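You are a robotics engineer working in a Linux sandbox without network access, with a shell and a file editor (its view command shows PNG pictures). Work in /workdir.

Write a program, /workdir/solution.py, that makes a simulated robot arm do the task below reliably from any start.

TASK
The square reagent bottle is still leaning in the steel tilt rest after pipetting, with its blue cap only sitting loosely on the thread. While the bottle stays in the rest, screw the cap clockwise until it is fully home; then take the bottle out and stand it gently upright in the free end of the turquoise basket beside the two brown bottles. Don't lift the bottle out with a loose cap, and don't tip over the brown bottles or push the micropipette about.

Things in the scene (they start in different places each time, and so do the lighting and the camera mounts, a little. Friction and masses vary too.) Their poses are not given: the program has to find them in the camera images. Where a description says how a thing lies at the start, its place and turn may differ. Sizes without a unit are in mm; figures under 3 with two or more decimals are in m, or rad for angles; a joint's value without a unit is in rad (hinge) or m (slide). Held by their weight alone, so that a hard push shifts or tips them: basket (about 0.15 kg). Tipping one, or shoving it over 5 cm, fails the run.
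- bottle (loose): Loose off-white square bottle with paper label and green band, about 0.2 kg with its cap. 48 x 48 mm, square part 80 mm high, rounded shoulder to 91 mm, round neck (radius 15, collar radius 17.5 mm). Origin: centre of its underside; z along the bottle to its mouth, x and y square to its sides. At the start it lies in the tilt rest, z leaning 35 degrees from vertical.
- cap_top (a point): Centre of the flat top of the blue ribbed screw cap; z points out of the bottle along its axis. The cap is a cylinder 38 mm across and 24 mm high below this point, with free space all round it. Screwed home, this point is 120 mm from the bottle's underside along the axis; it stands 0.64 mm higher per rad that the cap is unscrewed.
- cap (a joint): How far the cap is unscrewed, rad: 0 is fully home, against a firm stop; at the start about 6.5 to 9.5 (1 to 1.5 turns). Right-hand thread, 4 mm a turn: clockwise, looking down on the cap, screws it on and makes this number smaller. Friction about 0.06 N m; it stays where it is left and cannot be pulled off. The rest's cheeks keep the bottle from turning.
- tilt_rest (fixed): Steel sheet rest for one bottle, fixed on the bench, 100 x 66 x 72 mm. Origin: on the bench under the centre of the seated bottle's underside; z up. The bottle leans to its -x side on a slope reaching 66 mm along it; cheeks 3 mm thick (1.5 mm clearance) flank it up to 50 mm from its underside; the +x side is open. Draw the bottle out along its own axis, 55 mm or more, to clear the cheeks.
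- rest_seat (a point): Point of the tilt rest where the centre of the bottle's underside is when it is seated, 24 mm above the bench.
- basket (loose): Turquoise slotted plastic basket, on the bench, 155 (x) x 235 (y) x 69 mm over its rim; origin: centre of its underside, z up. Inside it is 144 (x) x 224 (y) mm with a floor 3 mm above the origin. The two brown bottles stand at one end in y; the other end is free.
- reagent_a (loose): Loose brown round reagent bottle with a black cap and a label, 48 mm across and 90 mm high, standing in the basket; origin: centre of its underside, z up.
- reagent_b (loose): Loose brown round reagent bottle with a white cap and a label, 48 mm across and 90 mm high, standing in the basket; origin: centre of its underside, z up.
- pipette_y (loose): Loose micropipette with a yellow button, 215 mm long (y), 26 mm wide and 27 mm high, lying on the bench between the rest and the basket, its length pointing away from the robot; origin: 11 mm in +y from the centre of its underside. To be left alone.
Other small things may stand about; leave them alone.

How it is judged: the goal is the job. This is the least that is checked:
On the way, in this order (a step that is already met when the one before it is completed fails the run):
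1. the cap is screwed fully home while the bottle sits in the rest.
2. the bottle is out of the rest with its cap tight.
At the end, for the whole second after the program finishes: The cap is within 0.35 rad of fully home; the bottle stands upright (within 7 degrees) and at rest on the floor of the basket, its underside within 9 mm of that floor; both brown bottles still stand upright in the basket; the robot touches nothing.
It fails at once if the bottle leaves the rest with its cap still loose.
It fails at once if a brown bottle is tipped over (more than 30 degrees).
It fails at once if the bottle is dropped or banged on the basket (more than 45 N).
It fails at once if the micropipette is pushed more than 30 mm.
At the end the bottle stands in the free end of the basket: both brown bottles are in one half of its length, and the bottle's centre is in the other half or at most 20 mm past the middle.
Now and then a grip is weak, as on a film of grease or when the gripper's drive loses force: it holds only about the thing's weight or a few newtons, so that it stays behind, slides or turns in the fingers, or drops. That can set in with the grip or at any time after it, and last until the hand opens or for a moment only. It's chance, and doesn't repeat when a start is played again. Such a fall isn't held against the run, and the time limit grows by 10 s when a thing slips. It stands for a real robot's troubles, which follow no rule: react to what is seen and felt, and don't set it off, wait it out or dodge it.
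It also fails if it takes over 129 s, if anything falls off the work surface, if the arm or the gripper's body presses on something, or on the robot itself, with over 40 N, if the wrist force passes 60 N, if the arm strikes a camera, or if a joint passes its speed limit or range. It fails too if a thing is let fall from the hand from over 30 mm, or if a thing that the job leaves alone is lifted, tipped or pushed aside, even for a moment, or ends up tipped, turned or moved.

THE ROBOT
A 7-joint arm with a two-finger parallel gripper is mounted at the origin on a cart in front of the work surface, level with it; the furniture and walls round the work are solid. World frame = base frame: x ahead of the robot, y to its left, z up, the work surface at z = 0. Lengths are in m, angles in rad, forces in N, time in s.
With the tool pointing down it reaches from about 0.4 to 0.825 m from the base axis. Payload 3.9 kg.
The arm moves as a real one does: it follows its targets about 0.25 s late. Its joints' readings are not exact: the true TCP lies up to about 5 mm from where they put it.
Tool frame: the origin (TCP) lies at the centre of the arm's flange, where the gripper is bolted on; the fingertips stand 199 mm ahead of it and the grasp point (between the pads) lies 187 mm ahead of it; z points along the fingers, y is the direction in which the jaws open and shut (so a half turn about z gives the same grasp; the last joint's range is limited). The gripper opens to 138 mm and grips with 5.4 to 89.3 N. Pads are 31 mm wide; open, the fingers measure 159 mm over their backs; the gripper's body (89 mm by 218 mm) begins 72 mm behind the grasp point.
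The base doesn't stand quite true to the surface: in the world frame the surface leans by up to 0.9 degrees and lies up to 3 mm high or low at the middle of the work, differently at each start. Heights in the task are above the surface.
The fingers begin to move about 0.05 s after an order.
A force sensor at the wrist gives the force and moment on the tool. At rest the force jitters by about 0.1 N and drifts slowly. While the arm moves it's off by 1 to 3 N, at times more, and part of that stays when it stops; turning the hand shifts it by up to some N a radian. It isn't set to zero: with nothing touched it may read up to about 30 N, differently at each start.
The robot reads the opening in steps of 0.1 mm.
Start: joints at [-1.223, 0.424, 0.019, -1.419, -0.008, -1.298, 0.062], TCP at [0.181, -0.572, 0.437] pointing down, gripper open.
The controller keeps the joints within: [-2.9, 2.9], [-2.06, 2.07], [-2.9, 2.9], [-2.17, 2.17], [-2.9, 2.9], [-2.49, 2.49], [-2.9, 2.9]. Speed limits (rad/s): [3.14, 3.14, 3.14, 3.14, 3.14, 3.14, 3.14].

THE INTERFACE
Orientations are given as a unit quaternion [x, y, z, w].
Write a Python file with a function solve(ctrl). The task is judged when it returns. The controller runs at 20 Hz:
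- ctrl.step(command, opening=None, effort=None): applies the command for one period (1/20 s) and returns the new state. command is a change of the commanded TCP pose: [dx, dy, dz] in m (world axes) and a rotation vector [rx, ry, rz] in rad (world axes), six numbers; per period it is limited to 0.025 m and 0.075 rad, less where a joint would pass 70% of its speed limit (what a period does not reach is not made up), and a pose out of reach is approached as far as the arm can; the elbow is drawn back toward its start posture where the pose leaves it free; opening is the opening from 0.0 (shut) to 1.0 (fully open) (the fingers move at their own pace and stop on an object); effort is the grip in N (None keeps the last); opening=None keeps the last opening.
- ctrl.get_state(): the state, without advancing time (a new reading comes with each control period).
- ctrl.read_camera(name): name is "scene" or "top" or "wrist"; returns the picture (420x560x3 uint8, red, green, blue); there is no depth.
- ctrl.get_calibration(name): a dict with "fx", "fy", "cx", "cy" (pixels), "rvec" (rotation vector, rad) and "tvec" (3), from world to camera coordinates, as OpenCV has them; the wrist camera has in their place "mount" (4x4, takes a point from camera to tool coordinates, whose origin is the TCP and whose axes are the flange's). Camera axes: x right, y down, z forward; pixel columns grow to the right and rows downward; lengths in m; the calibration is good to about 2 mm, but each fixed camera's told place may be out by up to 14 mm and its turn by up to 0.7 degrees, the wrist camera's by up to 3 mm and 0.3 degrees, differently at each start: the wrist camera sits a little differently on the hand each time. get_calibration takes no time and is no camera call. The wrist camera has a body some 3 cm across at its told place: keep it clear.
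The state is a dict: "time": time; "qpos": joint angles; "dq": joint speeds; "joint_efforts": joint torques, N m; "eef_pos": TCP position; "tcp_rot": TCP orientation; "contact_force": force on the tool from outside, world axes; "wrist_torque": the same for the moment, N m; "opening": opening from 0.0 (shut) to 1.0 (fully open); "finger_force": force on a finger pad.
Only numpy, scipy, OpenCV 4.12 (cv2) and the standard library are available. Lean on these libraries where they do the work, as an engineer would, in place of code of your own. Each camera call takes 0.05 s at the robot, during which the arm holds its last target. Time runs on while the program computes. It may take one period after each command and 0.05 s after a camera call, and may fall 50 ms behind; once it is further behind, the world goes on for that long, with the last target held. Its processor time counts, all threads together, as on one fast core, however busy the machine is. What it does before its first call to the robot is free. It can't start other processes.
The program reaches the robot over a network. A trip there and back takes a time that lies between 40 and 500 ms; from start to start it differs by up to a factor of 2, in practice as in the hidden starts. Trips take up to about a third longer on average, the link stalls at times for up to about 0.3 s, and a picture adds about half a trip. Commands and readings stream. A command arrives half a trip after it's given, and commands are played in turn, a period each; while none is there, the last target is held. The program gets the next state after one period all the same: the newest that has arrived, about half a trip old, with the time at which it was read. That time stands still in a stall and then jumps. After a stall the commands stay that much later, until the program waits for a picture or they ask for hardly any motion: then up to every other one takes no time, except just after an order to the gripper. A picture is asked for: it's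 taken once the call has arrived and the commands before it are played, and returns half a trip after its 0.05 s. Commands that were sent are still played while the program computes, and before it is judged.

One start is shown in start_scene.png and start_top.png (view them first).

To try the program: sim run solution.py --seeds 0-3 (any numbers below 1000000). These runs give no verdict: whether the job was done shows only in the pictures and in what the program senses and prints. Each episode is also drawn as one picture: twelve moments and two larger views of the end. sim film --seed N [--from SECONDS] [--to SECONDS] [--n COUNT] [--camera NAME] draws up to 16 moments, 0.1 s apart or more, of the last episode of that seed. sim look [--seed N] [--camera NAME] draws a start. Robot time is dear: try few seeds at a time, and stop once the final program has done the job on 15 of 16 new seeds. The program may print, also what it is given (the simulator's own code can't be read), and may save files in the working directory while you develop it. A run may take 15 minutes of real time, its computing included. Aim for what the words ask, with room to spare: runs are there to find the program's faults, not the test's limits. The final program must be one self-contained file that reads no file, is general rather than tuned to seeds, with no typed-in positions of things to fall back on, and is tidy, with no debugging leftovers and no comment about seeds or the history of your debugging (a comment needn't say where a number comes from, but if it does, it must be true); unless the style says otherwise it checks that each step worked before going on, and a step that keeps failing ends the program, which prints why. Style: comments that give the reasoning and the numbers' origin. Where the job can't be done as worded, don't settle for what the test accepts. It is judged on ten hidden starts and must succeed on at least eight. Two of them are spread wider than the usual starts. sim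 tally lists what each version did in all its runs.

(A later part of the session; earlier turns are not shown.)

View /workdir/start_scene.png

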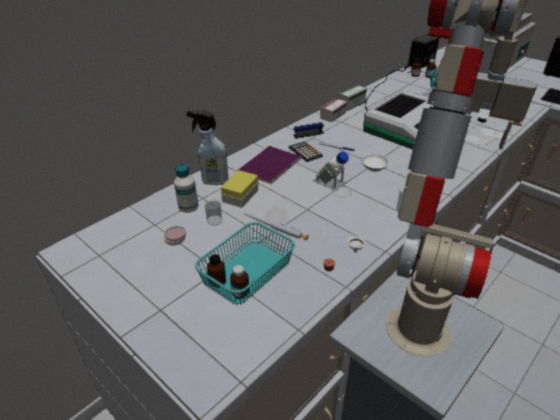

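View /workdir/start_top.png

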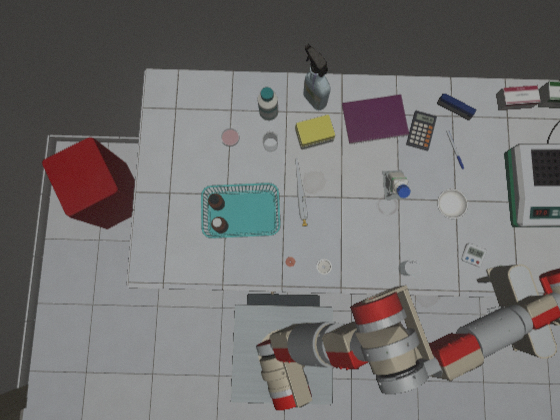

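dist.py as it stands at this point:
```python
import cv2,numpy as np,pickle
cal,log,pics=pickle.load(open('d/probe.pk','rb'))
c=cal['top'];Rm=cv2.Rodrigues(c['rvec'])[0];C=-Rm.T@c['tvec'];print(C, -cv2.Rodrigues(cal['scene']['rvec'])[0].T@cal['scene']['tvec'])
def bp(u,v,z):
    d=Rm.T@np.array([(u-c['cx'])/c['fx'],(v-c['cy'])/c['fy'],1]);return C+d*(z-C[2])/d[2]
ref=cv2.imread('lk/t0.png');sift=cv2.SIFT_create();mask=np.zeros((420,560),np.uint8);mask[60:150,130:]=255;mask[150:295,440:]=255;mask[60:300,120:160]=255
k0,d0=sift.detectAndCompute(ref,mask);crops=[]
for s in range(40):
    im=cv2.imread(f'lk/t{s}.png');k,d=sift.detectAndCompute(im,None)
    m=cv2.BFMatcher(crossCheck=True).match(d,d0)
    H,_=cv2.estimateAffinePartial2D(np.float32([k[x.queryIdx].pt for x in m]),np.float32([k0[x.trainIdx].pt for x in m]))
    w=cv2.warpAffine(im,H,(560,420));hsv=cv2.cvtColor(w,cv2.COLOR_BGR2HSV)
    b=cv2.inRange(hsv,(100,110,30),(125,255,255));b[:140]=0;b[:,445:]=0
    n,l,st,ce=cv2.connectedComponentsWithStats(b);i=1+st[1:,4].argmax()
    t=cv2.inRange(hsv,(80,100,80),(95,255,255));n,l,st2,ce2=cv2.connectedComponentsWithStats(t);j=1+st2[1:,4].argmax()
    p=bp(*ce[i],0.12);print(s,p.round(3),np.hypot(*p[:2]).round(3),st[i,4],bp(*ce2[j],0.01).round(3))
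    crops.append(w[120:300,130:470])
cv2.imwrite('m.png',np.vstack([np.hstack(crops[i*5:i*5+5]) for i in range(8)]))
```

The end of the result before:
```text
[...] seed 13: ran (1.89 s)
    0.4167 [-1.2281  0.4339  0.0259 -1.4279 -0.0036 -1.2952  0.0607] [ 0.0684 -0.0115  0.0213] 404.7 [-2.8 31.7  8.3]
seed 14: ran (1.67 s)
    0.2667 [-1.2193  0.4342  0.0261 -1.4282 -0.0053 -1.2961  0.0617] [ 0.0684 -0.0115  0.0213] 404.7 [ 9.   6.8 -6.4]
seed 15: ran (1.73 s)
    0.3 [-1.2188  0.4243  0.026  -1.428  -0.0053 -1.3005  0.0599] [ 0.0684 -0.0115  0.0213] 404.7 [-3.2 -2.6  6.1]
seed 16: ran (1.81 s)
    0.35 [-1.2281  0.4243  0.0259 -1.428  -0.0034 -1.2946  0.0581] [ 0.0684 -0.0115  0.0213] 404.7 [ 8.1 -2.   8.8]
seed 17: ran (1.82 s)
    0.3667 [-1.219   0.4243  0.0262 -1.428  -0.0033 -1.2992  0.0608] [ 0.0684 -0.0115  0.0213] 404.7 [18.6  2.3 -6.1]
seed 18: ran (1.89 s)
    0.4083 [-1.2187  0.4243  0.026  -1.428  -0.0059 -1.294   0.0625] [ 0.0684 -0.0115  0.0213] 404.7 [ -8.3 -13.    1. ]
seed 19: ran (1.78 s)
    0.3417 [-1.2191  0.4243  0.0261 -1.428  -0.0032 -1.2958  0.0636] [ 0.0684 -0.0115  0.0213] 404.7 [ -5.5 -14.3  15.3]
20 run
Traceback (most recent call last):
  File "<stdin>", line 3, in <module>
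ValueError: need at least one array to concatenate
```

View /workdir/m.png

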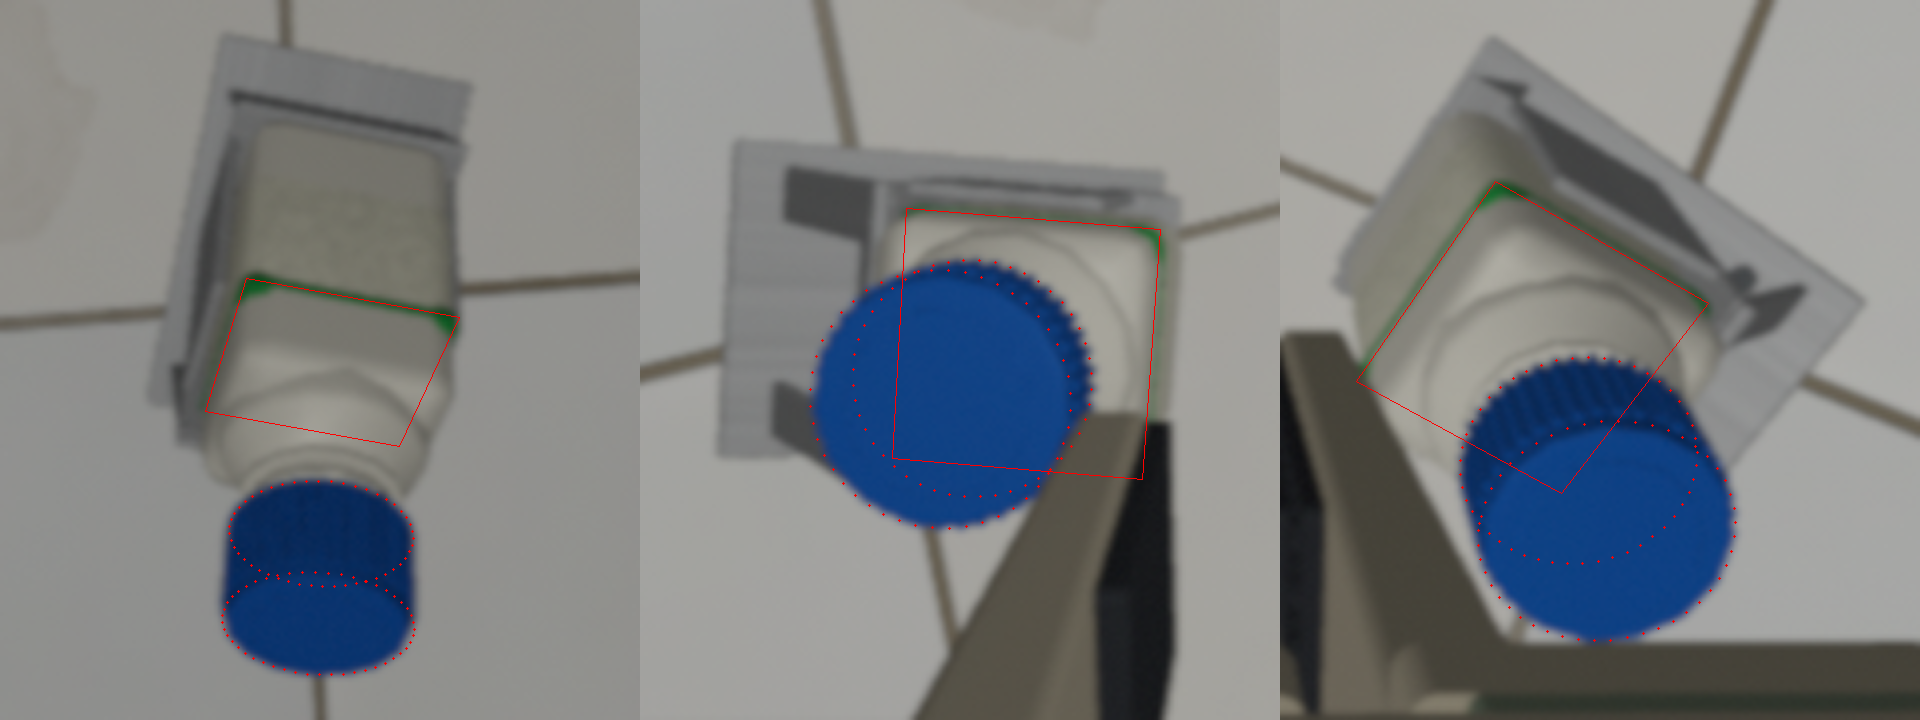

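```bash
cd /workdir; for s in $(seq 0 47); do f=$(sim look --seed $s --camera wrist | awk '{print $2}'); mv $f lk/w$s.png; done
cat > e.py <<'E'
import cv2,numpy as np,pickle
np.set_printoptions(precision=2,suppress=True,linewidth=200)
cal=pickle.load(open('d/probe.pk','rb'))[0];c=cal['wrist'];Mm=c['mount']
def proj(P):
    x=(np.array(P)-Mm[:3,3])@Mm[:3,:3];return x[:2]/x[2]*c['fx']+[c['cx'],c['cy']]
def edge(prof):
    # bright to dark
    g=-np.diff(prof);i=g.argmax();lo,hi=max(i-3,0),i+4;w=np.maximum(g[lo:hi],0);return (np.arange(len(g))[lo:hi]+.5)@w/w.sum()
out=[]
for s in range(48):
    g=cv2.imread(f'lk/w{s}.png',0).astype(float)
    r=[]
    for sg in (-1,1):
        u,v=np.rint(proj([0,sg*.069,.199])).astype(int)
        cols=u+sg*np.arange(-20,21);e=edge(g[v-10:v+11,cols].mean(0));uu=cols[0]+sg*e
        u2=int(round(uu));cols=u2+sg*np.arange(7,17);rows=np.arange(v-50,v-10)
        r+=[uu,rows[0]+edge(g[rows][:,cols].mean(1))]
    out.append(r)
out=np.array(out);print(out[:10]);print(out.mean(0),out.std(0),(out[:,2]-out[:,0]).std(),(out[:,1]-out[:,3]).std())
print(proj([0,-.069,.199]),proj([0,.069,.199]),proj([.0155,.075,.199]))
ims=[cv2.imread(f'lk/w{s}.png')[190:340] for s in range(18)]
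cv2.imwrite('m.png',np.vstack([np.hstack(ims[i*3:i*3+3]) for i in range(6)]))
E
python3 e.py
```

View /workdir/m.png

```text
[[163.31 233.61 462.2  232.27]
 [157.51 232.42 455.58 231.11]
 [163.78 233.   460.71 233.48]
 [161.35 229.93 461.05 229.75]
 [163.91 227.01 457.58 225.58]
 [164.7  223.91 460.56 224.62]
 [162.55 231.63 464.06 230.26]
 [160.1  230.74 459.14 229.56]
 [159.91 230.84 458.78 231.48]
 [164.75 229.28 463.38 229.64]]
[161.8  229.77 459.8  229.61] [2.62 2.98 2.87 2.9 ] 2.217574353987029 0.8923579636830948
[162.93 260.6 ] [458.96 260.71] [475.42 228.79]
```

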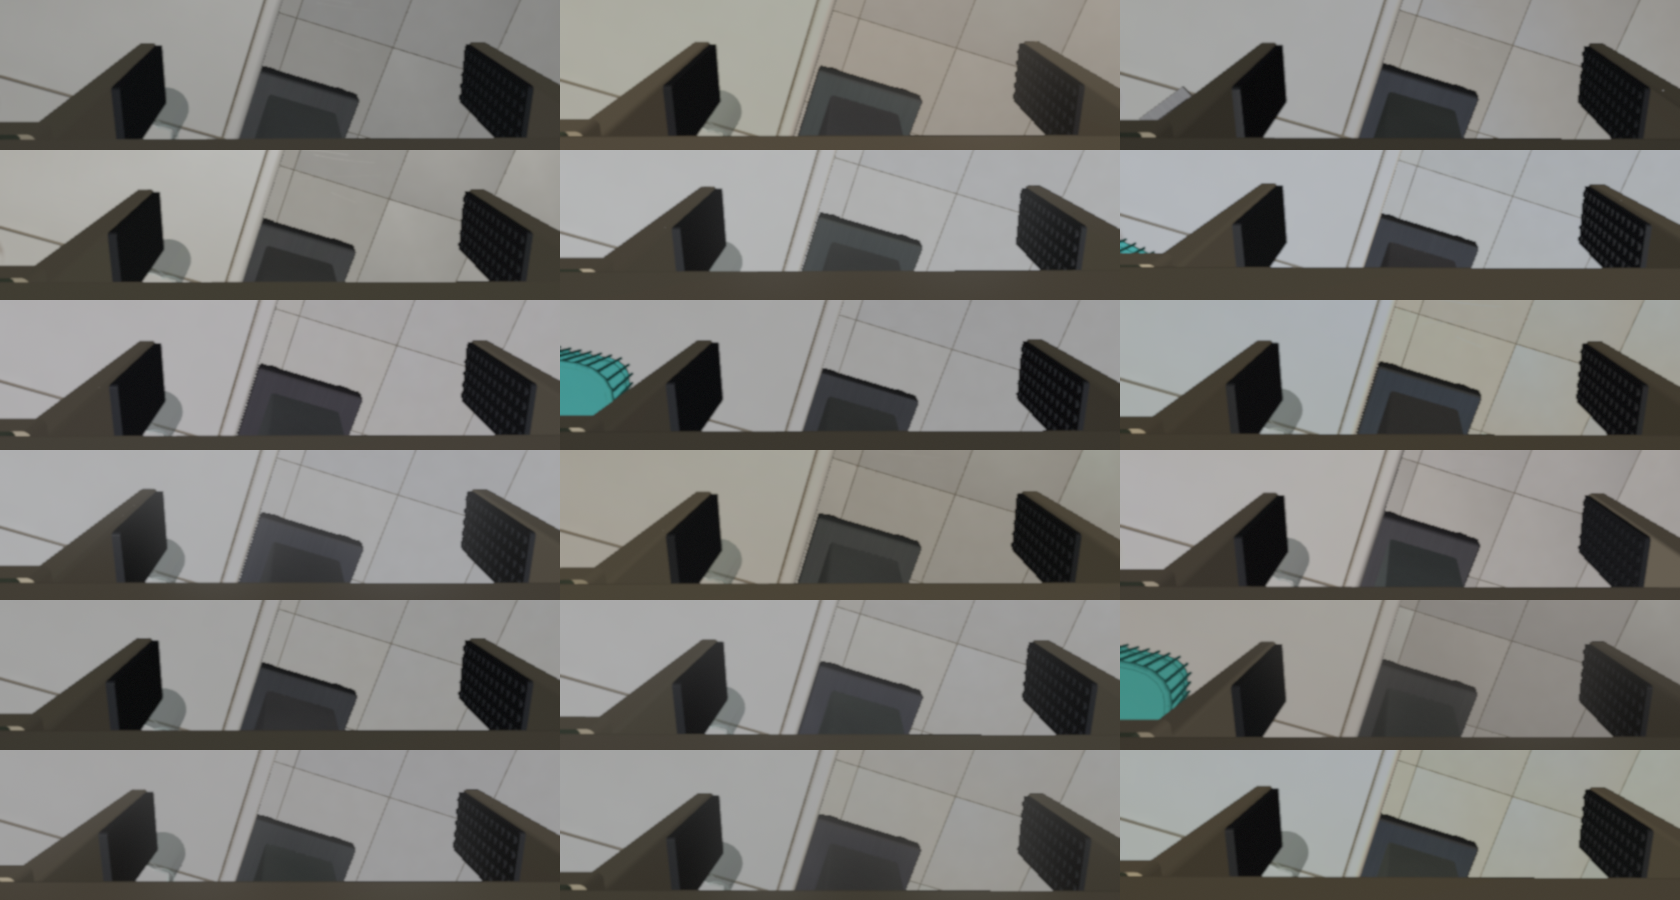

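```bash
cd /workdir; cat > solution.py <<'E'
"""Screw the leaning bottle's cap home, then stand the bottle in the basket."""
from dataclasses import dataclass

import cv2
import numpy as np
from scipy.optimize import least_squares
from scipy.spatial.transform import Rotation

cv2.setNumThreads(1)

UP = np.array([0.0, 0.0, 1.0])
PERIOD = 0.05

GRASP_REACH = 0.187
FULL_OPENING = 0.138
START_JOINTS = np.array([-1.223, 0.424, 0.019, -1.419, -0.008, -1.298, 0.062])
JOINT_LIMITS = np.array([2.9, 2.06, 2.9, 2.17, 2.9, 2.49, 2.9])
BODY_CORNERS = np.array([[x, y, z] for x in (-0.045, 0.045) for y in (-0.109, 0.109)
                         for z in (0.03, 0.115)])
JOINT_AXES = np.array([[0, 0, 1], [0, 1, 0], [0, 0, 1], [0, -1, 0],
                       [0, 0, 1], [0, -1, 0], [0, 0, 1]], float)
LINKS = np.array([[0, 0, 0.234], [0, 0.0656, 0], [0, 0, 0.5019], [0, -0.057, 0],
                  [0, 0, 0.4062], [0, -0.0414, 0], [0, 0, 0.1442]])
POSTURE_PULL = np.array([0, 0.1, 0.025, 0.02, 0, 0.04, 0.007])

LEAN = np.radians(35)
BOTTLE_HEIGHT = 0.120
CAP_RADIUS = 0.019
THREAD_LEAD = 0.00064
SEATED_CAP_HEIGHT = 0.024 + BOTTLE_HEIGHT * np.cos(LEAN)
RIM_SIZE = np.array([0.155, 0.235])
RIM_HEIGHT = 0.069
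BASKET_FLOOR = 0.003
CAP_OUTLINE_HEIGHT = 0.023
BAND_BELOW_TOP = 0.0635
BAND_HALF_WIDTH = 0.0238

GRIP_DEPTH = 0.011
CLEAR_OPENING = 0.066
SCREW_GRIP = 35.0
CARRY_GRIP = 60.0
STOP_TORQUE = 0.5


class Failure(Exception):
    """A step that cannot be done."""


class Slip(Exception):
    """The bottle is no longer in the hand."""


def unit(v):
    return v / np.linalg.norm(v)


def rot(rotvec):
    return Rotation.from_rotvec(rotvec).as_matrix()


def rotvec_between(start, end):
    return Rotation.from_matrix(end @ start.T).as_rotvec()


def bearing(point):
    return np.arctan2(point[1], point[0])


@dataclass
class Hand:
    point: np.ndarray
    axes: np.ndarray

    @property
    def flange(self):
        return self.point - GRASP_REACH * self.axes[:, 2]

    def shifted(self, by):
        return Hand(self.point + by, self.axes)

    def turned(self, turn, about):
        return Hand(about + turn @ (self.point - about), turn @ self.axes)


@dataclass
class Bottle:
    top: np.ndarray
    axes: np.ndarray
    gap: float = 0.0

    @property
    def axis(self):
        return self.axes[:, 2]

    @property
    def underside(self):
        return self.top - (BOTTLE_HEIGHT + self.gap) * self.axis

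    @property
    def tilt(self):
        return np.arccos(np.clip(self.axis[2], -1, 1))


def leaning_axes(yaw, tilt):
    return Rotation.from_euler("ZY", [yaw, -tilt]).as_matrix()


def pointing_down(point):
    return Hand(point, rot(bearing(point) * UP) @ np.diag([1.0, -1.0, -1.0]))


def cap_grip(bottle, slant, angle):
    axes = bottle.axes @ Rotation.from_euler("ZY", [angle, slant]).as_matrix()
    return Hand(bottle.top - GRIP_DEPTH * bottle.axis, axes @ np.diag([1.0, -1.0, -1.0]))


def straight_path(start, end):
    turn = rotvec_between(start.axes, end.axes)
    return lambda s: Hand(start.point + s * (end.point - start.point), rot(s * turn) @ start.axes)


def arc_path(start, end):
    swing = (bearing(end.point) - bearing(start.point)) * UP
    inner = straight_path(start, end.turned(rot(-swing), np.zeros(3)))
    return lambda s: inner(s).turned(rot(s * swing), np.zeros(3))


def forward_kinematics(joints):
    frame, point, origins, axes = np.eye(3), np.zeros(3), [], []
    for link, axis, turn in zip(LINKS, JOINT_AXES, rot(JOINT_AXES * joints[:, None])):
        point = point + frame @ link
        origins.append(point)
        axes.append(frame @ axis)
        frame = frame @ turn
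    point = point + GRASP_REACH * frame[:, 2]
    jacobian = np.hstack([np.cross(axes, point - origins), axes]).T
    return Hand(point, frame * [-1, -1, 1]), jacobian


def inverse_kinematics(hand, joints, rounds=4):
    for left in range(rounds, 0, -1):
        now, jacobian = forward_kinematics(joints)
        error = np.r_[hand.point - now.point, rotvec_between(now.axes, hand.axes)]
        pull = 3 * POSTURE_PULL * (START_JOINTS - joints) * (left > 1)
        change = pull + jacobian.T @ np.linalg.solve(jacobian @ jacobian.T + 1e-5 * np.eye(6),
                                                     error - jacobian @ pull)
        joints = joints + change / max(1.0, np.abs(change).max() / 0.4)
    return joints, np.linalg.norm(error) < 0.02


def joint_margin(joints):
    return min((JOINT_LIMITS - np.abs(joints)).min(), -joints[3] - 0.45, -joints[5] - 0.25)


def rehearse(path, joints, samples=8):
    margin = np.inf
    for s in np.linspace(0, 1, samples + 1)[1:]:
        joints, reached = inverse_kinematics(path(s), joints)
        margin = min(margin, joint_margin(joints) if reached else -1.0)
    return joints, margin


def body_height(hand):
    return (hand.flange[2] + BODY_CORNERS @ hand.axes[2]).min()


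class View:
    def __init__(self, picture, calibration, axes, centre):
        self.focal = np.array([calibration["fx"], calibration["fy"]])
        self.middle = np.array([calibration["cx"], calibration["cy"]])
        self.axes, self.centre = axes, centre
        white = np.percentile(picture[:320:6, ::6].reshape(-1, 3), 80, axis=0)
        self.colour = picture.astype(np.float32) / white.astype(np.float32)
        self.red, self.green, self.blue = cv2.split(self.colour)

    def project(self, points):
        local = (points - self.centre) @ self.axes
        return local[..., :2] / local[..., 2:] * self.focal + self.middle

    def at_height(self, pixels, height):
        flat = (np.asarray(pixels, float) - self.middle) / self.focal
        rays = np.concatenate([flat, np.ones_like(flat[..., :1])], axis=-1) @ self.axes.T
        return self.centre + rays * (height - self.centre[2]) / rays[..., 2:]

    def pixel_size(self, point):
        return (point - self.centre) @ self.axes[:, 2] / self.focal[0]


def blobs(mask, least):
    count, labels, stats, _ = cv2.connectedComponentsWithStats(mask.astype(np.uint8))
    found = []
    for label in range(1, count):
        x, y, w, h, area = stats[label]
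        if area >= least:
            found.append(np.argwhere(labels[y:y + h, x:x + w] == label)[:, ::-1] + [x, y])
    return found


def corrected_mount(picture, calibration):
    mount = np.array(calibration["mount"], float)
    view = View(picture, calibration, mount[:3, :3], mount[:3, 3].copy())
    grey = view.colour.mean(axis=2)

    def darkening(profile):
        drop = np.maximum(-np.diff(profile), 0)
        near = np.abs(np.arange(len(drop)) - drop.argmax()) <= 3
        return np.average(np.flatnonzero(near) + 0.5, weights=drop[near] + 1e-9)

    marks, seen = [], []
    for side in (-1, 1):
        marks.append([[0, side * 0.0694, 0.199], [0.015, side * 0.075, 0.199]])
        u, v = np.rint(view.project(np.array(marks[-1][0]))).astype(int)
        columns = u + side * np.arange(-20, 21)
        column = columns[0] + side * darkening(grey[v - 10:v + 11, columns].mean(axis=0))
        columns = round(column) + side * np.arange(7, 17)
        seen.append([column, v - 50 + darkening(grey[v - 50:v - 10, columns].mean(axis=1))])

    def misfit(shift):
        return (np.diagonal(view.project(np.array(marks) - shift), axis1=1, axis2=2) - seen).ravel()

    fit = least_squares(misfit, np.zeros(3), x_scale=0.001)
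    if np.linalg.norm(fit.x) < 0.006 and np.abs(fit.fun).max() < 2.5:
        mount[:3, 3] += fit.x
    print("mount", fit.x, fit.fun)
    return mount


def cap_blobs(view, least):
    return blobs(view.blue - np.maximum(view.red, view.green) > 0.15, least)


def cap_candidates(view, height):
    ranked = []
    for pixels in cap_blobs(view, 25):
        point = view.at_height(pixels.mean(axis=0), height)
        sides = np.array(cv2.minAreaRect(pixels.astype(np.float32))[1]) + 1
        oddness = np.abs(np.log(sides * view.pixel_size(point) / (2 * CAP_RADIUS))).sum()
        if oddness < 0.8 and 0.25 < np.hypot(*point[:2]) < 0.85 and point[0] > 0.1:
            ranked.append((oddness, point))
    return [point for _, point in sorted(ranked, key=lambda item: item[0])]


CIRCLE = np.array([[np.cos(a), np.sin(a)] for a in np.linspace(0, 2 * np.pi, 48, endpoint=False)])
CAP_RIMS = np.array([[*(CAP_RADIUS * d), z] for z in (0, -CAP_OUTLINE_HEIGHT) for d in CIRCLE])
BAND_CORNERS = BAND_HALF_WIDTH * np.array([[1, 1, 0], [-1, 1, 0], [-1, -1, 0], [1, -1, 0]])


class Sighting:
    def __init__(self, view, near):
        self.view = view
        size = view.pixel_size(near)
        expected = view.project(near)
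        caps = cap_blobs(view, 0.25 * np.pi * (CAP_RADIUS / size) ** 2)
        cap = min(caps, key=lambda p: np.linalg.norm(p.mean(axis=0) - expected), default=None)
        if cap is None or np.linalg.norm(cap.mean(axis=0) - expected) * size > 0.08:
            raise LookupError("no blue cap in view")
        self.cap_middle = cap.mean(axis=0)
        reach = cap @ CIRCLE.T
        self.reach = reach.max(axis=0) + 0.3
        beyond = np.rint(cap[reach.argmax(axis=0)] + 4 * CIRCLE).astype(int)
        inside = ((beyond >= 0) & (beyond < view.red.shape[::-1])).all(axis=1)
        beyond[~inside] = 0
        self.free = inside & (view.green[beyond[:, 1], beyond[:, 0]] > 0.6)
        band = np.argwhere(view.green - np.maximum(view.red, view.blue) > 0.1)[:, ::-1]
        band = band[np.linalg.norm(band - self.cap_middle, axis=1) * size < 0.085]
        self.band = band[::1 + len(band) // 100]
        if self.free.sum() < 14:
            raise LookupError("the cap is hidden")

    def misfit(self, bottle):
        rims = self.view.project(bottle.top + CAP_RIMS @ bottle.axes.T)
        outline = ((rims @ CIRCLE.T).max(axis=0) - self.reach)[self.free]
        middle = bottle.top - (BAND_BELOW_TOP + bottle.gap) * bottle.axis
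        corners = self.view.project(middle + BAND_CORNERS @ bottle.axes.T)
        sides = np.roll(corners, -1, axis=0) - corners
        offsets = self.band[:, None] - corners
        along = np.clip((offsets * sides).sum(axis=2) / (sides ** 2).sum(axis=1), 0, 1)
        distance = np.linalg.norm(offsets - along[..., None] * sides, axis=2).min(axis=1)
        return np.r_[outline, 0.4 * distance]


def fit_bottle(sightings, guess, tilt_slack, gap_slack=1e-4, rounds=25):
    def varied(x):
        return Bottle(guess.top + x[:3], rot(x[3:6]) @ guess.axes, guess.gap + x[6])

    def misfit(x):
        bottle = varied(x)
        return np.concatenate([s.misfit(bottle) for s in sightings])

    slack = np.array([0.05, 0.05, 0.05, tilt_slack, tilt_slack, 1.0, gap_slack])
    fit = least_squares(lambda x: np.r_[misfit(x), x / slack], np.zeros(7), loss="soft_l1",
                        x_scale=[0.001] * 3 + [0.02] * 3 + [0.001], max_nfev=rounds, ftol=1e-3)
    return varied(fit.x), np.mean(np.minimum(np.abs(fit.fun[:-7]), 3.0))


def recognise(sighting, tilt, cap_height, gap):
    middle = sighting.view.at_height(sighting.cap_middle, cap_height)
    guesses = []
    for yaw in np.linspace(0, 2 * np.pi, 24, endpoint=False):
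        axes = leaning_axes(yaw, tilt)
        guesses.append(Bottle(middle + 0.012 * axes[:, 2], axes, gap))
    guess = min(guesses, key=lambda b: np.sqrt(np.abs(sighting.misfit(b))).sum())
    return fit_bottle([sighting], guess, 0.01)


@dataclass
class Basket:
    centre: np.ndarray
    to_free_end: np.ndarray


def find_basket(view, tolerance):
    turquoise = ((np.minimum(view.green, view.blue) - view.red > 0.15)
                 & (view.green > 0.85 * view.blue))
    joined = cv2.morphologyEx(turquoise.astype(np.uint8), cv2.MORPH_CLOSE, np.ones((3, 3)))
    pixels = max(blobs(joined, 500), key=len, default=None)
    if pixels is None:
        return None
    hull = cv2.convexHull(pixels.astype(np.int32))[:, 0]
    corners = cv2.boxPoints(cv2.minAreaRect(view.at_height(hull, RIM_HEIGHT)[:, :2].astype(np.float32)))
    across, along = sorted([corners[1] - corners[0], corners[2] - corners[1]], key=np.linalg.norm)
    scale = np.linalg.norm([across, along], axis=1) / RIM_SIZE
    print("basket scale", scale, corners.mean(axis=0))
    if np.abs(scale - 1).max() > tolerance:
        return None
    centre, along = np.r_[corners.mean(axis=0), 0.0], np.r_[unit(along), 0.0]
    inside = cv2.fillConvexPoly(np.zeros(turquoise.shape, np.uint8), hull, 1) > 0
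    brown = np.argwhere(inside & (view.green < 0.42) & (view.red > view.blue))[:, ::-1]
    if len(brown) < 0.01 * inside.sum():
        return None
    offset = np.median((view.at_height(brown, 0.05) - centre) @ along)
    print("brown", offset, len(brown) / inside.sum())
    return Basket(centre, -np.sign(offset) * along)


class Robot:
    def __init__(self, ctrl):
        self.ctrl = ctrl
        self.state = ctrl.get_state()
        self.target = forward_kinematics(START_JOINTS)[0]
        self.wrist = ctrl.get_calibration("wrist")
        self.mount = corrected_mount(ctrl.read_camera("wrist"), self.wrist)

    @property
    def hand(self):
        axes = Rotation.from_quat(self.state["tcp_rot"]).as_matrix()
        return Hand(self.state["eef_pos"] + GRASP_REACH * axes[:, 2], axes)

    @property
    def joints(self):
        return np.array(self.state["qpos"])

    @property
    def width(self):
        return self.state["opening"] * FULL_OPENING

    @property
    def wrench(self):
        force = np.array(self.state["contact_force"])
        lever = -GRASP_REACH * self.hand.axes[:, 2]
        return np.r_[force, self.state["wrist_torque"] + np.cross(lever, force)]

    def step(self, target=None, **gripper):
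        target = target or self.target
        change = np.r_[target.flange - self.target.flange, rotvec_between(self.target.axes, target.axes)]
        self.state = self.ctrl.step(change, **gripper)
        self.target = target

    def glide(self, path, speed=0.3, spin=1.0):
        poses = [path(s) for s in np.linspace(0, 1, 7)]
        length = sum(max(np.linalg.norm(b.flange - a.flange), np.linalg.norm(b.point - a.point))
                     for a, b in zip(poses, poses[1:]))
        angle = sum(np.linalg.norm(rotvec_between(a.axes, b.axes)) for a, b in zip(poses, poses[1:]))
        cruise = max(length / speed, angle / spin, PERIOD)
        ramp = np.hanning(round(min(0.6, 0.2 + cruise) / PERIOD) + 2)[1:-1]
        pace = np.convolve(np.ones(int(np.ceil(cruise / PERIOD))), ramp)
        for s in np.cumsum(pace) / pace.sum():
            yield s, path(s)

    def move(self, path, watch=None, **pace):
        for _, pose in self.glide(path, **pace):
            self.step(pose)
            if watch and watch():
                return True
        return False

    def line_to(self, goal, **options):
        return self.move(straight_path(self.target, goal), **options)

    def arc_to(self, goal, **options):
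        return self.move(arc_path(self.target, goal), **options)

    def settle(self, watch=None):
        trail = []
        for _ in range(36):
            self.step()
            if watch and watch():
                return True
            hand = self.hand
            if not trail or self.state["time"] > trail[-1][0]:
                trail.append((self.state["time"], hand))
            if len(trail) > 5:
                before = trail[-4][1]
                still = (np.linalg.norm(hand.point - before.point) < 0.0005
                         and np.linalg.norm(hand.flange - before.flange) < 0.0005)
                if still and np.linalg.norm(hand.flange - self.target.flange) < 0.004:
                    break
        return False

    def open(self, width):
        self.step(opening=width / FULL_OPENING)
        for _ in range(40):
            if abs(self.width - width) < 0.008:
                return
            self.step()
        raise Failure("the fingers do not open")

    def close(self, effort):
        self.step(opening=0.0, effort=effort)
        held = 0
        for _ in range(40):
            self.step()
            held += self.width < 2 * CAP_RADIUS + 0.004
            if held > 3:
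                break
        return self.on_cap()

    def on_cap(self):
        return abs(self.width - 2 * CAP_RADIUS) < 0.005

    def look(self):
        picture = self.ctrl.read_camera("wrist")
        self.state = self.ctrl.get_state()
        hand = self.hand
        return View(picture, self.wrist, hand.axes @ self.mount[:3, :3],
                    hand.flange + hand.axes @ self.mount[:3, 3])

    def overview(self, name):
        calibration = self.ctrl.get_calibration(name)
        axes = rot(np.ravel(calibration["rvec"])).T
        return View(self.ctrl.read_camera(name), calibration, axes, -axes @ np.ravel(calibration["tvec"]))

    def look_from(self, hand):
        self.arc_to(hand)
        self.settle()
        return self.look()


def survey_basket(robot, rough):
    across = np.cross(rough.to_free_end, UP)
    across *= np.sign(across @ rough.centre)
    axes = np.column_stack([across, np.cross(-UP, across), -UP])
    basket = find_basket(robot.look_from(Hand(rough.centre - 0.068 * across + 0.33 * UP, axes)), 0.07)
    if basket is None:
        raise Failure("the basket is not where the top camera saw it")
    return basket


def survey_bottle(robot, candidates):
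    for point in candidates:
        view = robot.look_from(pointing_down(np.r_[point[:2], 0.24]))
        try:
            sighting = Sighting(view, point)
        except LookupError:
            continue
        bottle, error = recognise(sighting, LEAN, point[2], 8 * THREAD_LEAD)
        print("survey", bottle.top, bottle.axis, error, len(sighting.band))
        if error < 1.0 and len(sighting.band) > 15:
            return bottle
    raise Failure("no bottle with a blue cap was found")


def plan_strokes(bottle, joints):
    angles = np.radians(np.arange(-80, 81, 10))
    best = []
    for slant in np.radians([30, 37, 45, 52]):
        middle = len(angles) // 2
        start = rehearse(arc_path(forward_kinematics(joints)[0], cap_grip(bottle, slant, 0)), joints, 4)[0]
        good = np.zeros(len(angles), bool)
        for indices in (range(middle, len(angles)), range(middle, -1, -1)):
            q = start
            for i in indices:
                hand = cap_grip(bottle, slant, angles[i])
                q, reached = inverse_kinematics(hand, q)
                good[i] = reached and joint_margin(q) > 0.05 and body_height(hand) > 0.085
        runs = np.split(np.flatnonzero(good), np.flatnonzero(np.diff(np.flatnonzero(good)) > 1) + 1)
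        run = angles[max(runs, key=len)]
        if len(run) > len(best):
            best, best_slant = run, slant
        if len(best) > 11:
            break
    if len(best) < 6:
        raise Failure("the arm cannot reach the cap")
    return best_slant, best[-1], best[0]


def refit(robot, bottle, tilt_slack=0.01, gap_slack=0.001):
    sighting = Sighting(robot.look(), bottle.top)
    fitted, error = fit_bottle([sighting], bottle, tilt_slack, gap_slack)
    print("refit t=%.1f" % robot.state["time"], 1000 * (fitted.top - bottle.top),
          np.degrees(rotvec_between(bottle.axes, fitted.axes)), "gap %.1f err %.2f" % (1000 * fitted.gap, error),
          sighting.free.sum(), len(sighting.band), "tilt %.1f" % np.degrees(fitted.tilt))
    if error > 1.0:
        raise LookupError("the bottle does not match its model")
    return fitted


def seated(bottle):
    return Bottle(bottle.top, leaning_axes(bearing(-bottle.axis), LEAN), bottle.gap)


def screw_home(robot, bottle):
    slant, first, last = plan_strokes(bottle, robot.joints)
    print("plan", np.degrees([slant, first, last]))
    middle = (first + last) / 2
    robot.step(opening=CLEAR_OPENING / FULL_OPENING)
    robot.arc_to(cap_grip(bottle, slant, middle).shifted(0.04 * UP))
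    robot.settle()
    bottle = seated(refit(robot, bottle))
    robot.line_to(cap_grip(bottle, slant, middle), speed=0.08)
    angle = middle

    def sweep(start, end, sink=0.0):
        return lambda s: cap_grip(bottle, slant, start + s * (end - start)).shifted(-s * sink * bottle.axis)

    def terms():
        back = -robot.hand.axes[:, 2] @ bottle.axes
        return np.r_[1.0, unit(back[:2])]

    robot.move(sweep(middle, last))
    angle = last
    turned = 0.0
    for _ in range(16):
        robot.settle()
        refit(robot, bottle)
        idle = []

        def record():
            idle.append(np.r_[terms(), robot.wrench])

        robot.move(sweep(angle, first), watch=record, spin=1.1)
        robot.settle(record)
        idle = np.array(idle)
        baseline = np.linalg.lstsq(idle[:, :3], idle[:, 3:], rcond=1e-3)[0]
        bottle = seated(refit(robot, bottle))
        robot.line_to(cap_grip(bottle, slant, first), speed=0.05)
        ok = robot.close(SCREW_GRIP)
        print("grip", ok, robot.width, robot.state["finger_force"], robot.wrench - terms() @ baseline)
        loads = []

        def stopped():
            load = robot.wrench - terms() @ baseline
            loads.append(np.r_[load[:3] @ robot.hand.axes, load[3:] @ bottle.axis])
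            return len(loads) > 3 and all(l[3] > STOP_TORQUE for l in loads[-3:])

        home = robot.move(sweep(first, last, THREAD_LEAD * (first - last)), watch=stopped, spin=0.8)
        home = robot.settle(None if home else stopped) or home
        stopped()
        back = -robot.target.axes[:, 2] @ bottle.axes
        angle = np.arctan2(back[1], back[0])
        turned += first - angle
        print("stroke", turned, home)
        print(np.array(loads)[::4].T.round(2), loads[-1])
        robot.open(CLEAR_OPENING)
        bottle = Bottle(bottle.top - THREAD_LEAD * (first - angle) * bottle.axis, bottle.axes,
                        max(bottle.gap - THREAD_LEAD * (first - angle), 0))
        if home:
            robot.move(sweep(angle, middle))
            robot.settle()
            refit(robot, bottle)
            return seated(refit(robot, Bottle(bottle.top, bottle.axes), gap_slack=1e-4)), slant, middle
    raise Failure("the cap does not come home")


def upright_at(hand, bottle, spot, yaw):
    lift = np.cross(bottle.axis, UP)
    turn = rot(yaw * UP) @ rot(lift / max(np.linalg.norm(lift), 1e-9) * bottle.tilt)
    return hand.turned(turn, bottle.underside).shifted(spot - bottle.underside)


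def carried(bottle, start, end):
    turn = end.axes @ start.axes.T
    return Bottle(end.point + turn @ (bottle.top - start.point), turn @ bottle.axes)


def carry(robot, bottle, slant, angle, basket):
    robot.line_to(cap_grip(bottle, slant, angle), speed=0.05)
    robot.close(CARRY_GRIP)
    grip = robot.target
    robot.line_to(grip.shifted(0.065 * bottle.axis), speed=0.06)
    robot.line_to(robot.target.shifted(0.04 * UP), speed=0.15)
    robot.settle()
    bottle = refit(robot, carried(bottle, grip, robot.hand), 0.2, 1e-4)
    grip = robot.hand
    spot = basket.centre + 0.045 * basket.to_free_end + BASKET_FLOOR * UP
    options = []
    for yaw in np.radians(np.arange(-150, 151, 30)):
        down = upright_at(grip, bottle, spot, yaw)
        joints, margin = rehearse(arc_path(grip, down.shifted(0.12 * UP)), robot.joints, 6)
        joints, lowering = rehearse(lambda s: down, joints, 1)
        options.append((min(margin, 0.05) * 10 + min(lowering, 0.4) - 0.1 * abs(yaw), yaw, margin, lowering))
    _, yaw, margin, lowering = max(options)
    print("place", yaw, margin, lowering)
    robot.arc_to(upright_at(grip, bottle, spot + 0.12 * UP, yaw), speed=0.25, spin=0.8)
    robot.line_to(robot.target.shifted(-0.095 * UP), speed=0.12)
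    robot.settle()
    bottle = refit(robot, carried(bottle, grip, robot.hand), 0.2, 1e-4)
    robot.line_to(upright_at(robot.hand, bottle, spot + 0.015 * UP, 0), speed=0.05)
    robot.settle()
    tare = robot.wrench[2]
    pushes = []

    def landed():
        pushes.append((robot.hand.point[2], robot.wrench[2] - tare))
        return len(pushes) > 2 and min(p[1] for p in pushes[-2:]) > 4

    touched = robot.line_to(robot.target.shifted(-0.03 * UP), speed=0.008, watch=landed)
    robot.settle(lambda: landed() and False)
    print(touched, np.array(pushes)[::3].T)
    robot.open(CLEAR_OPENING + 0.02)
    robot.line_to(robot.target.shifted(0.05 * UP), speed=0.1)
    robot.settle()
    b = refit(robot, Bottle(spot + BOTTLE_HEIGHT * UP, leaning_axes(bearing(bottle.axes[:, 0]), 0)), 0.2, 1e-4)
    print(b.underside - spot)


def solve(ctrl):
    np.set_printoptions(precision=3, suppress=True, linewidth=200)
    robot = Robot(ctrl)
    view = robot.overview("top")
    candidates = cap_candidates(view, SEATED_CAP_HEIGHT)
    print(candidates)
    basket = survey_basket(robot, find_basket(view, 0.2))
    bottle = survey_bottle(robot, candidates)
    bottle, slant, angle = screw_home(robot, seated(bottle))
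    carry(robot, bottle, slant, angle, basket)
E
cat > wrap.py <<'E'

import pickle as _pk, traceback as _tb
_solve=solve
class _W:
    def __init__(s,c): s.c=c;s.log=[];s.pics=[]
    def step(s,cmd,opening=None,effort=None):
        r=s.c.step(cmd,opening,effort);s.log.append((np.array(cmd),opening,effort,r));return r
    def get_state(s): return s.c.get_state()
    def get_calibration(s,n): return s.c.get_calibration(n)
    def read_camera(s,n):
        im=s.c.read_camera(n);s.pics.append((n,im,s.c.get_state()));return im
def solve(ctrl):
    w=_W(ctrl)
    try: _solve(w)
    except Exception: print(_tb.format_exc())
    finally:
        cal={n:ctrl.get_calibration(n) for n in ('scene','top','wrist')}
        f='d/r%d.pk'%(int(abs(cal['top']['tvec'][0]+cal['top']['tvec'][1])*1e6)%10000);print(f)
        _pk.dump((cal,w.log,w.pics),open(f,'wb'))
E
cat > dev.sh <<'E'
cat solution.py wrap.py > dev.py; sim run dev.py --seeds $1
E
sh dev.sh 0
```

```text
seed 0: ran (8.67 s)
  peaks (forces smoothed over 0.04 s; joint_speed as a share of its limit): {'wrist_N': 3.97, 'joint_speed': 0.17}
  printed:
    mount [ 0.001 -0.001  0.001] [ 0.    -0.713 -0.     0.713]
    [array([ 0.487, -0.177,  0.122])]
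    basket scale [1.112 1.077] [0.442 0.307]
    brown -0.055504934440527745 0.07299787384833452
    basket scale [1.113 1.075] [0.429 0.311]
    Traceback (most recent call last):
      File "/workdir/dev.py", line 650, in solve
        try: _solve(w)
             ~~~~~~^^^
      File "/workdir/dev.py", line 633, in solve
        basket = survey_basket(robot, find_basket(view, 0.2))
      File "/workdir/dev.py", line 455, in survey_basket
        raise Failure("the basket is not where the top camera saw it")
    program.Failure: the basket is not where the top camera saw it
    
    d/r2404.pk
seed 0 drawn, picture: /workdir/pics/film_22_0.png
1 run
```

```bash
cd /workdir; cat > show.py <<'E'
import sys,pickle,cv2,numpy as np
cal,log,pics=pickle.load(open(sys.argv[1],'rb'))
idx=eval(sys.argv[2]) if len(sys.argv)>2 else range(len(pics))
ims=[]
for i in idx:
    im=pics[i][1][...,::-1].copy();cv2.putText(im,f"{i} {pics[i][2]['time']:.1f}",(5,410),0,.7,(0,255,255),2);ims.append(im)
n=3 if len(ims)<10 else 4
while len(ims)%n: ims.append(ims[0]*0)
cv2.imwrite('m.png',np.vstack([np.hstack(ims[i:i+n]) for i in range(0,len(ims),n)]))
E
python3 show.py d/r2404.pk
```

View /workdir/m.png

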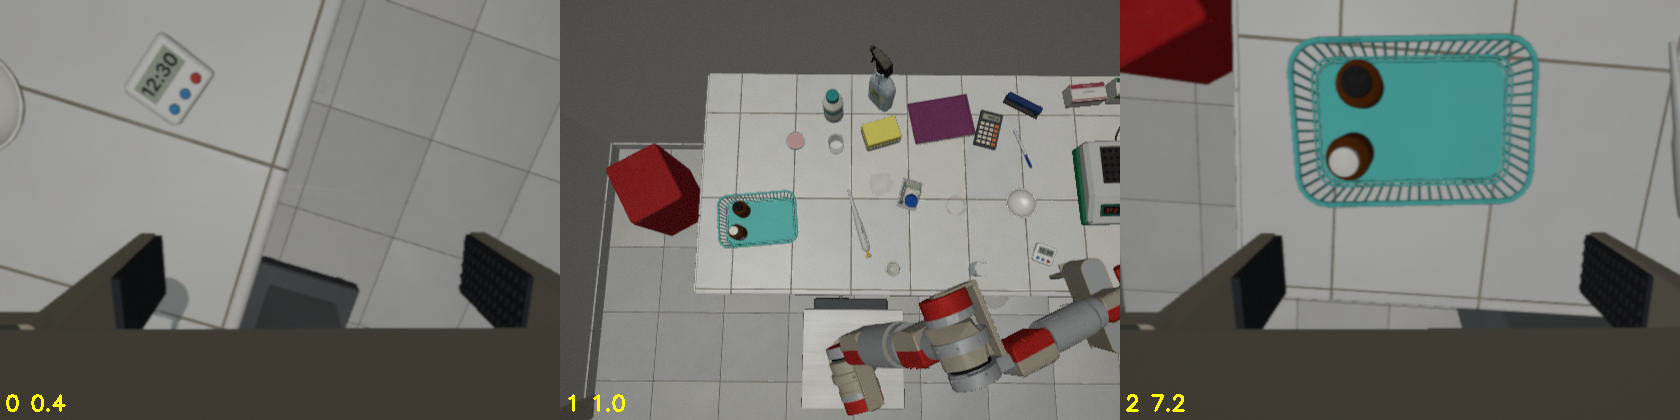

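```bash
cd /workdir; sed -i 's/RIM_SIZE = np.array(\[0.155, 0.235\])/RIM_SIZE = np.array([0.172, 0.253])/' solution.py; sh dev.sh 0
```

```text
seed 0: ran (89.19 s, 0.08 s of it while the program computed)
  peaks (forces smoothed over 0.04 s; joint_speed as a share of its limit): {'wrist_N': 21.56, 'joint_speed': 0.49}
  printed:
    mount [ 0.001 -0.001  0.001] [ 0.    -0.713 -0.     0.713]
    [array([ 0.487, -0.177,  0.122])]
    basket scale [1.002 1.   ] [0.442 0.307]
    brown -0.055504934440527745 0.07299787384833452
    basket scale [1.003 0.998] [0.429 0.311]
    brown -0.05733609608425613 0.04923764203165971
    survey [ 0.477 -0.17   0.119] [-0.559  0.142  0.817] 0.34344651687217703 75
    plan [ 30.  50. -80.]
    refit t=14.2 [ 1.523 -0.607  3.023] [ 0.296 -0.038 -0.523] gap 5.1 err 0.41 47 92 tilt 35.0
    refit t=18.8 [3.938 1.312 3.384] [ 0.018  0.088 -0.899] gap 5.5 err 0.47 47 96 tilt 34.9
    refit t=22.8 [-0.96  -4.681  1.063] [ 0.391  0.206 -0.592] gap 5.5 err 0.44 48 92 tilt 34.7
    grip True 0.037512167466201486 34.99170899391174 [ 0.853 -1.203  2.145  0.013 -0.021 -0.01 ]
    stroke 2.2689280275926285 False
    [[  0.21  -0.22  -0.35  -0.83  -1.45  -0.66  -1.63  -2.11  -0.85  -1.07   1.22   1.84   1.03  -2.94  -2.92  -4.39  -3.74  -5.25  -4.68  -4.73  -5.01  -5.5   -5.39]
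     [  1.68   1.79   2.35   2.77   1.19   0.22  -0.51  -2.29  -3.6   -5.23  -5.54  -5.5   -5.5   -4.29  -3.09  -3.52  -3.07  -2.91  -3.93  -3.75  -3.72  -3.69  -3.5 ]
     [ -1.04  -1.8   -2.05  -2.62  -6.38 -18.01 -20.66 -21.15 -20.65 -18.14 -11.33  -3.62  -1.43   1.49   1.43   1.7    0.79   1.56   1.25   0.83   1.     1.3    1.34]
     [ -0.06  -0.02  -0.03   0.01   0.06   0.1    0.     0.01   0.     0.03   0.02  -0.01  -0.03   0.05  -0.05   0.03   0.03   0.01   0.09   0.03   0.02   0.03   0.03]] [-5.387 -3.505  1.337  0.028]
    refit t=30.0 [5.09  6.991 2.018] [ 0.113 -0.041 -0.835] gap 4.1 err 0.46 42 97 tilt 35.0
    refit t=34.5 [0.387 0.407 0.278] [ 0.284  0.146 -0.103] gap 4.1 err 0.48 48 95 tilt 34.8
    grip True 0.037512167466201486 34.997302293777466 [-0.123 -0.847  0.664  0.07  -0.016  0.013]
    stroke 4.537856055185257 False
    [[ -0.74  -0.78  -0.93  -1.34  -1.28  -2.26  -2.28  -1.98  -2.03  -1.86  -0.96   1.15   0.61  -2.71  -4.72  -4.4   -3.91  -4.01  -5.52  -4.72  -5.05]
     [  0.89   1.12   1.18   1.47   0.05  -0.42  -2.34  -3.38  -3.74  -4.84  -3.82  -4.41  -3.49  -3.23  -2.8   -2.7   -3.19  -2.68  -2.32  -2.06  -1.88]
     [ -0.36  -0.23  -0.6   -1.04  -5.26 -17.23 -18.23 -19.14 -19.47 -15.84 -10.42  -4.48  -0.76   0.12   2.03   1.22   1.4    0.82   1.54   1.35   1.38]
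     [ -0.02  -0.04  -0.04   0.     0.04   0.04   0.08   0.04  -0.03   0.    -0.06   0.01  -0.05   0.04   0.     0.04   0.07   0.04   0.02   0.01   0.03]] [-5.176 -2.088  1.469  0.068]
    refit t=41.3 [4.765 7.311 1.653] [-0.035 -0.116 -1.277] gap 2.6 err 0.48 42 100 tilt 35.1
    refit t=45.5 [-0.087  0.371 -0.08 ] [ 0.369  0.192 -0.109] gap 2.6 err 0.47 48 93 tilt 34.7
    grip True 0.03737374618403838 34.99460577964783 [ 0.841 -0.956  1.046 -0.022 -0.024  0.016]
    stroke 6.8067840827778845 False
    [[ -0.26  -0.63  -0.76  -1.25  -0.42  -2.39  -2.99  -1.57  -3.17  -2.85  -1.79   0.73   0.67  -3.06  -4.45  -4.34  -4.45  -4.99  -5.24  -5.2   -5.64  -5.65  -5.55  -5.45  -5.49  -5.49  -5.55]
     [  1.19   1.2    1.29   1.38   1.91   0.39  -2.03  -3.75  -3.86  -4.16  -3.63  -2.84  -2.89  -2.42  -3.63  -1.27  -2.88  -2.42  -3.06  -2.09  -1.9   -1.91  -1.79  -1.83  -1.83  -1.85  -1.9 ]
     [ -0.16  -0.66  -0.89  -0.96  -1.5  -16.   -17.94 -18.   -17.52 -15.72 -10.46  -4.13   0.11   0.91   0.     0.06  -1.05   0.29   0.62   0.26   0.09   0.16   0.19   0.23   0.17   0.19   0.19]
     [  0.01  -0.02  -0.04   0.03   0.06   0.     0.09   0.11   0.04   0.    -0.04  -0.04  -0.05   0.05   0.14  -0.05   0.06   0.03   0.09   0.02   0.03   0.03   0.03   0.04   0.03   0.03   0.03]] [-5.554 -1.902  0.194  0.033]
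    refit t=53.4 [4.476 6.725 1.782] [-0.059  0.017 -0.68 ] gap 1.6 err 0.49 45 84 tilt 35.0
    refit t=57.6 [-0.065 -0.278  0.035] [ 0.272  0.3   -0.265] gap 0.9 err 0.50 48 97 tilt 34.6
    grip True 0.037512167466201486 34.994264245033264 [ 0.74  -0.326  1.036 -0.048 -0.004 -0.008]
    stroke 9.069321860598226 True
    [[  0.13  -0.06  -0.12  -0.69  -0.28  -1.98  -3.13  -2.05  -2.45  -2.47  -1.23   0.82   1.33  -3.97  -4.56  -4.85  -5.46]
     [  0.78   1.     0.83   1.11   0.97  -0.51  -2.17  -3.13  -5.08  -5.55  -4.87  -4.57  -4.75  -3.17  -2.81  -2.54  -6.5 ]
     [ -0.46  -0.59  -0.87  -1.31  -4.65 -17.12 -18.7  -18.97 -19.6  -15.67 -10.2   -3.86  -0.52   1.06   0.54   1.22   5.43]
     [  0.02   0.01   0.02   0.06   0.01   0.08   0.07   0.04   0.11   0.08   0.04   0.06   0.05   0.04   0.01   0.04   1.01]] [-11.692  -4.586  10.738   0.836]
    refit t=67.6 [0.841 5.234 0.113] [ 0.34   0.069 -0.055] gap 0.1 err 0.54 47 87 tilt 34.9
    refit t=68.2 [0.625 5.05  0.15 ] [ 0.344  0.002 -0.015] gap 0.0 err 0.55 47 87 tilt 34.9
    refit t=73.2 [-1.524  1.459 -0.31 ] [ 2.01   0.122 -1.849] gap 0.0 err 0.47 23 86 tilt 34.4
    place 0.0 0.3880842000445093 0.5684429185919477
    refit t=78.4 [-0.931  0.066 -0.928] [-0.116 -0.882  0.446] gap 0.0 err 0.49 26 84 tilt 0.9
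    True [[ 0.126  0.126  0.126  0.126  0.126  0.126  0.126  0.125  0.124  0.123  0.122  0.121  0.119  0.118  0.117  0.115  0.114  0.113  0.113  0.113  0.113  0.113  0.113  0.113  0.113  0.113  0.113  0.113
       0.113  0.113]
     [ 0.108  0.197  0.167  0.145  0.138  0.236  0.25  -0.114  0.417  0.143  0.537  0.954  0.275  0.007  0.322  0.427  0.574  3.296  9.794 11.905 13.342 15.717 18.208 19.082 19.199 19.003 19.049 18.792
      19.1   19.163]]
    refit t=87.7 [-2.476 -1.386 -0.294] [ 0.72  -1.156  0.822] gap 0.0 err 0.40 48 88 tilt 1.4
    [-0.  0. -0.]
    d/r2404.pk
seed 0 drawn, picture: /workdir/pics/film_23_0.png
1 run
```

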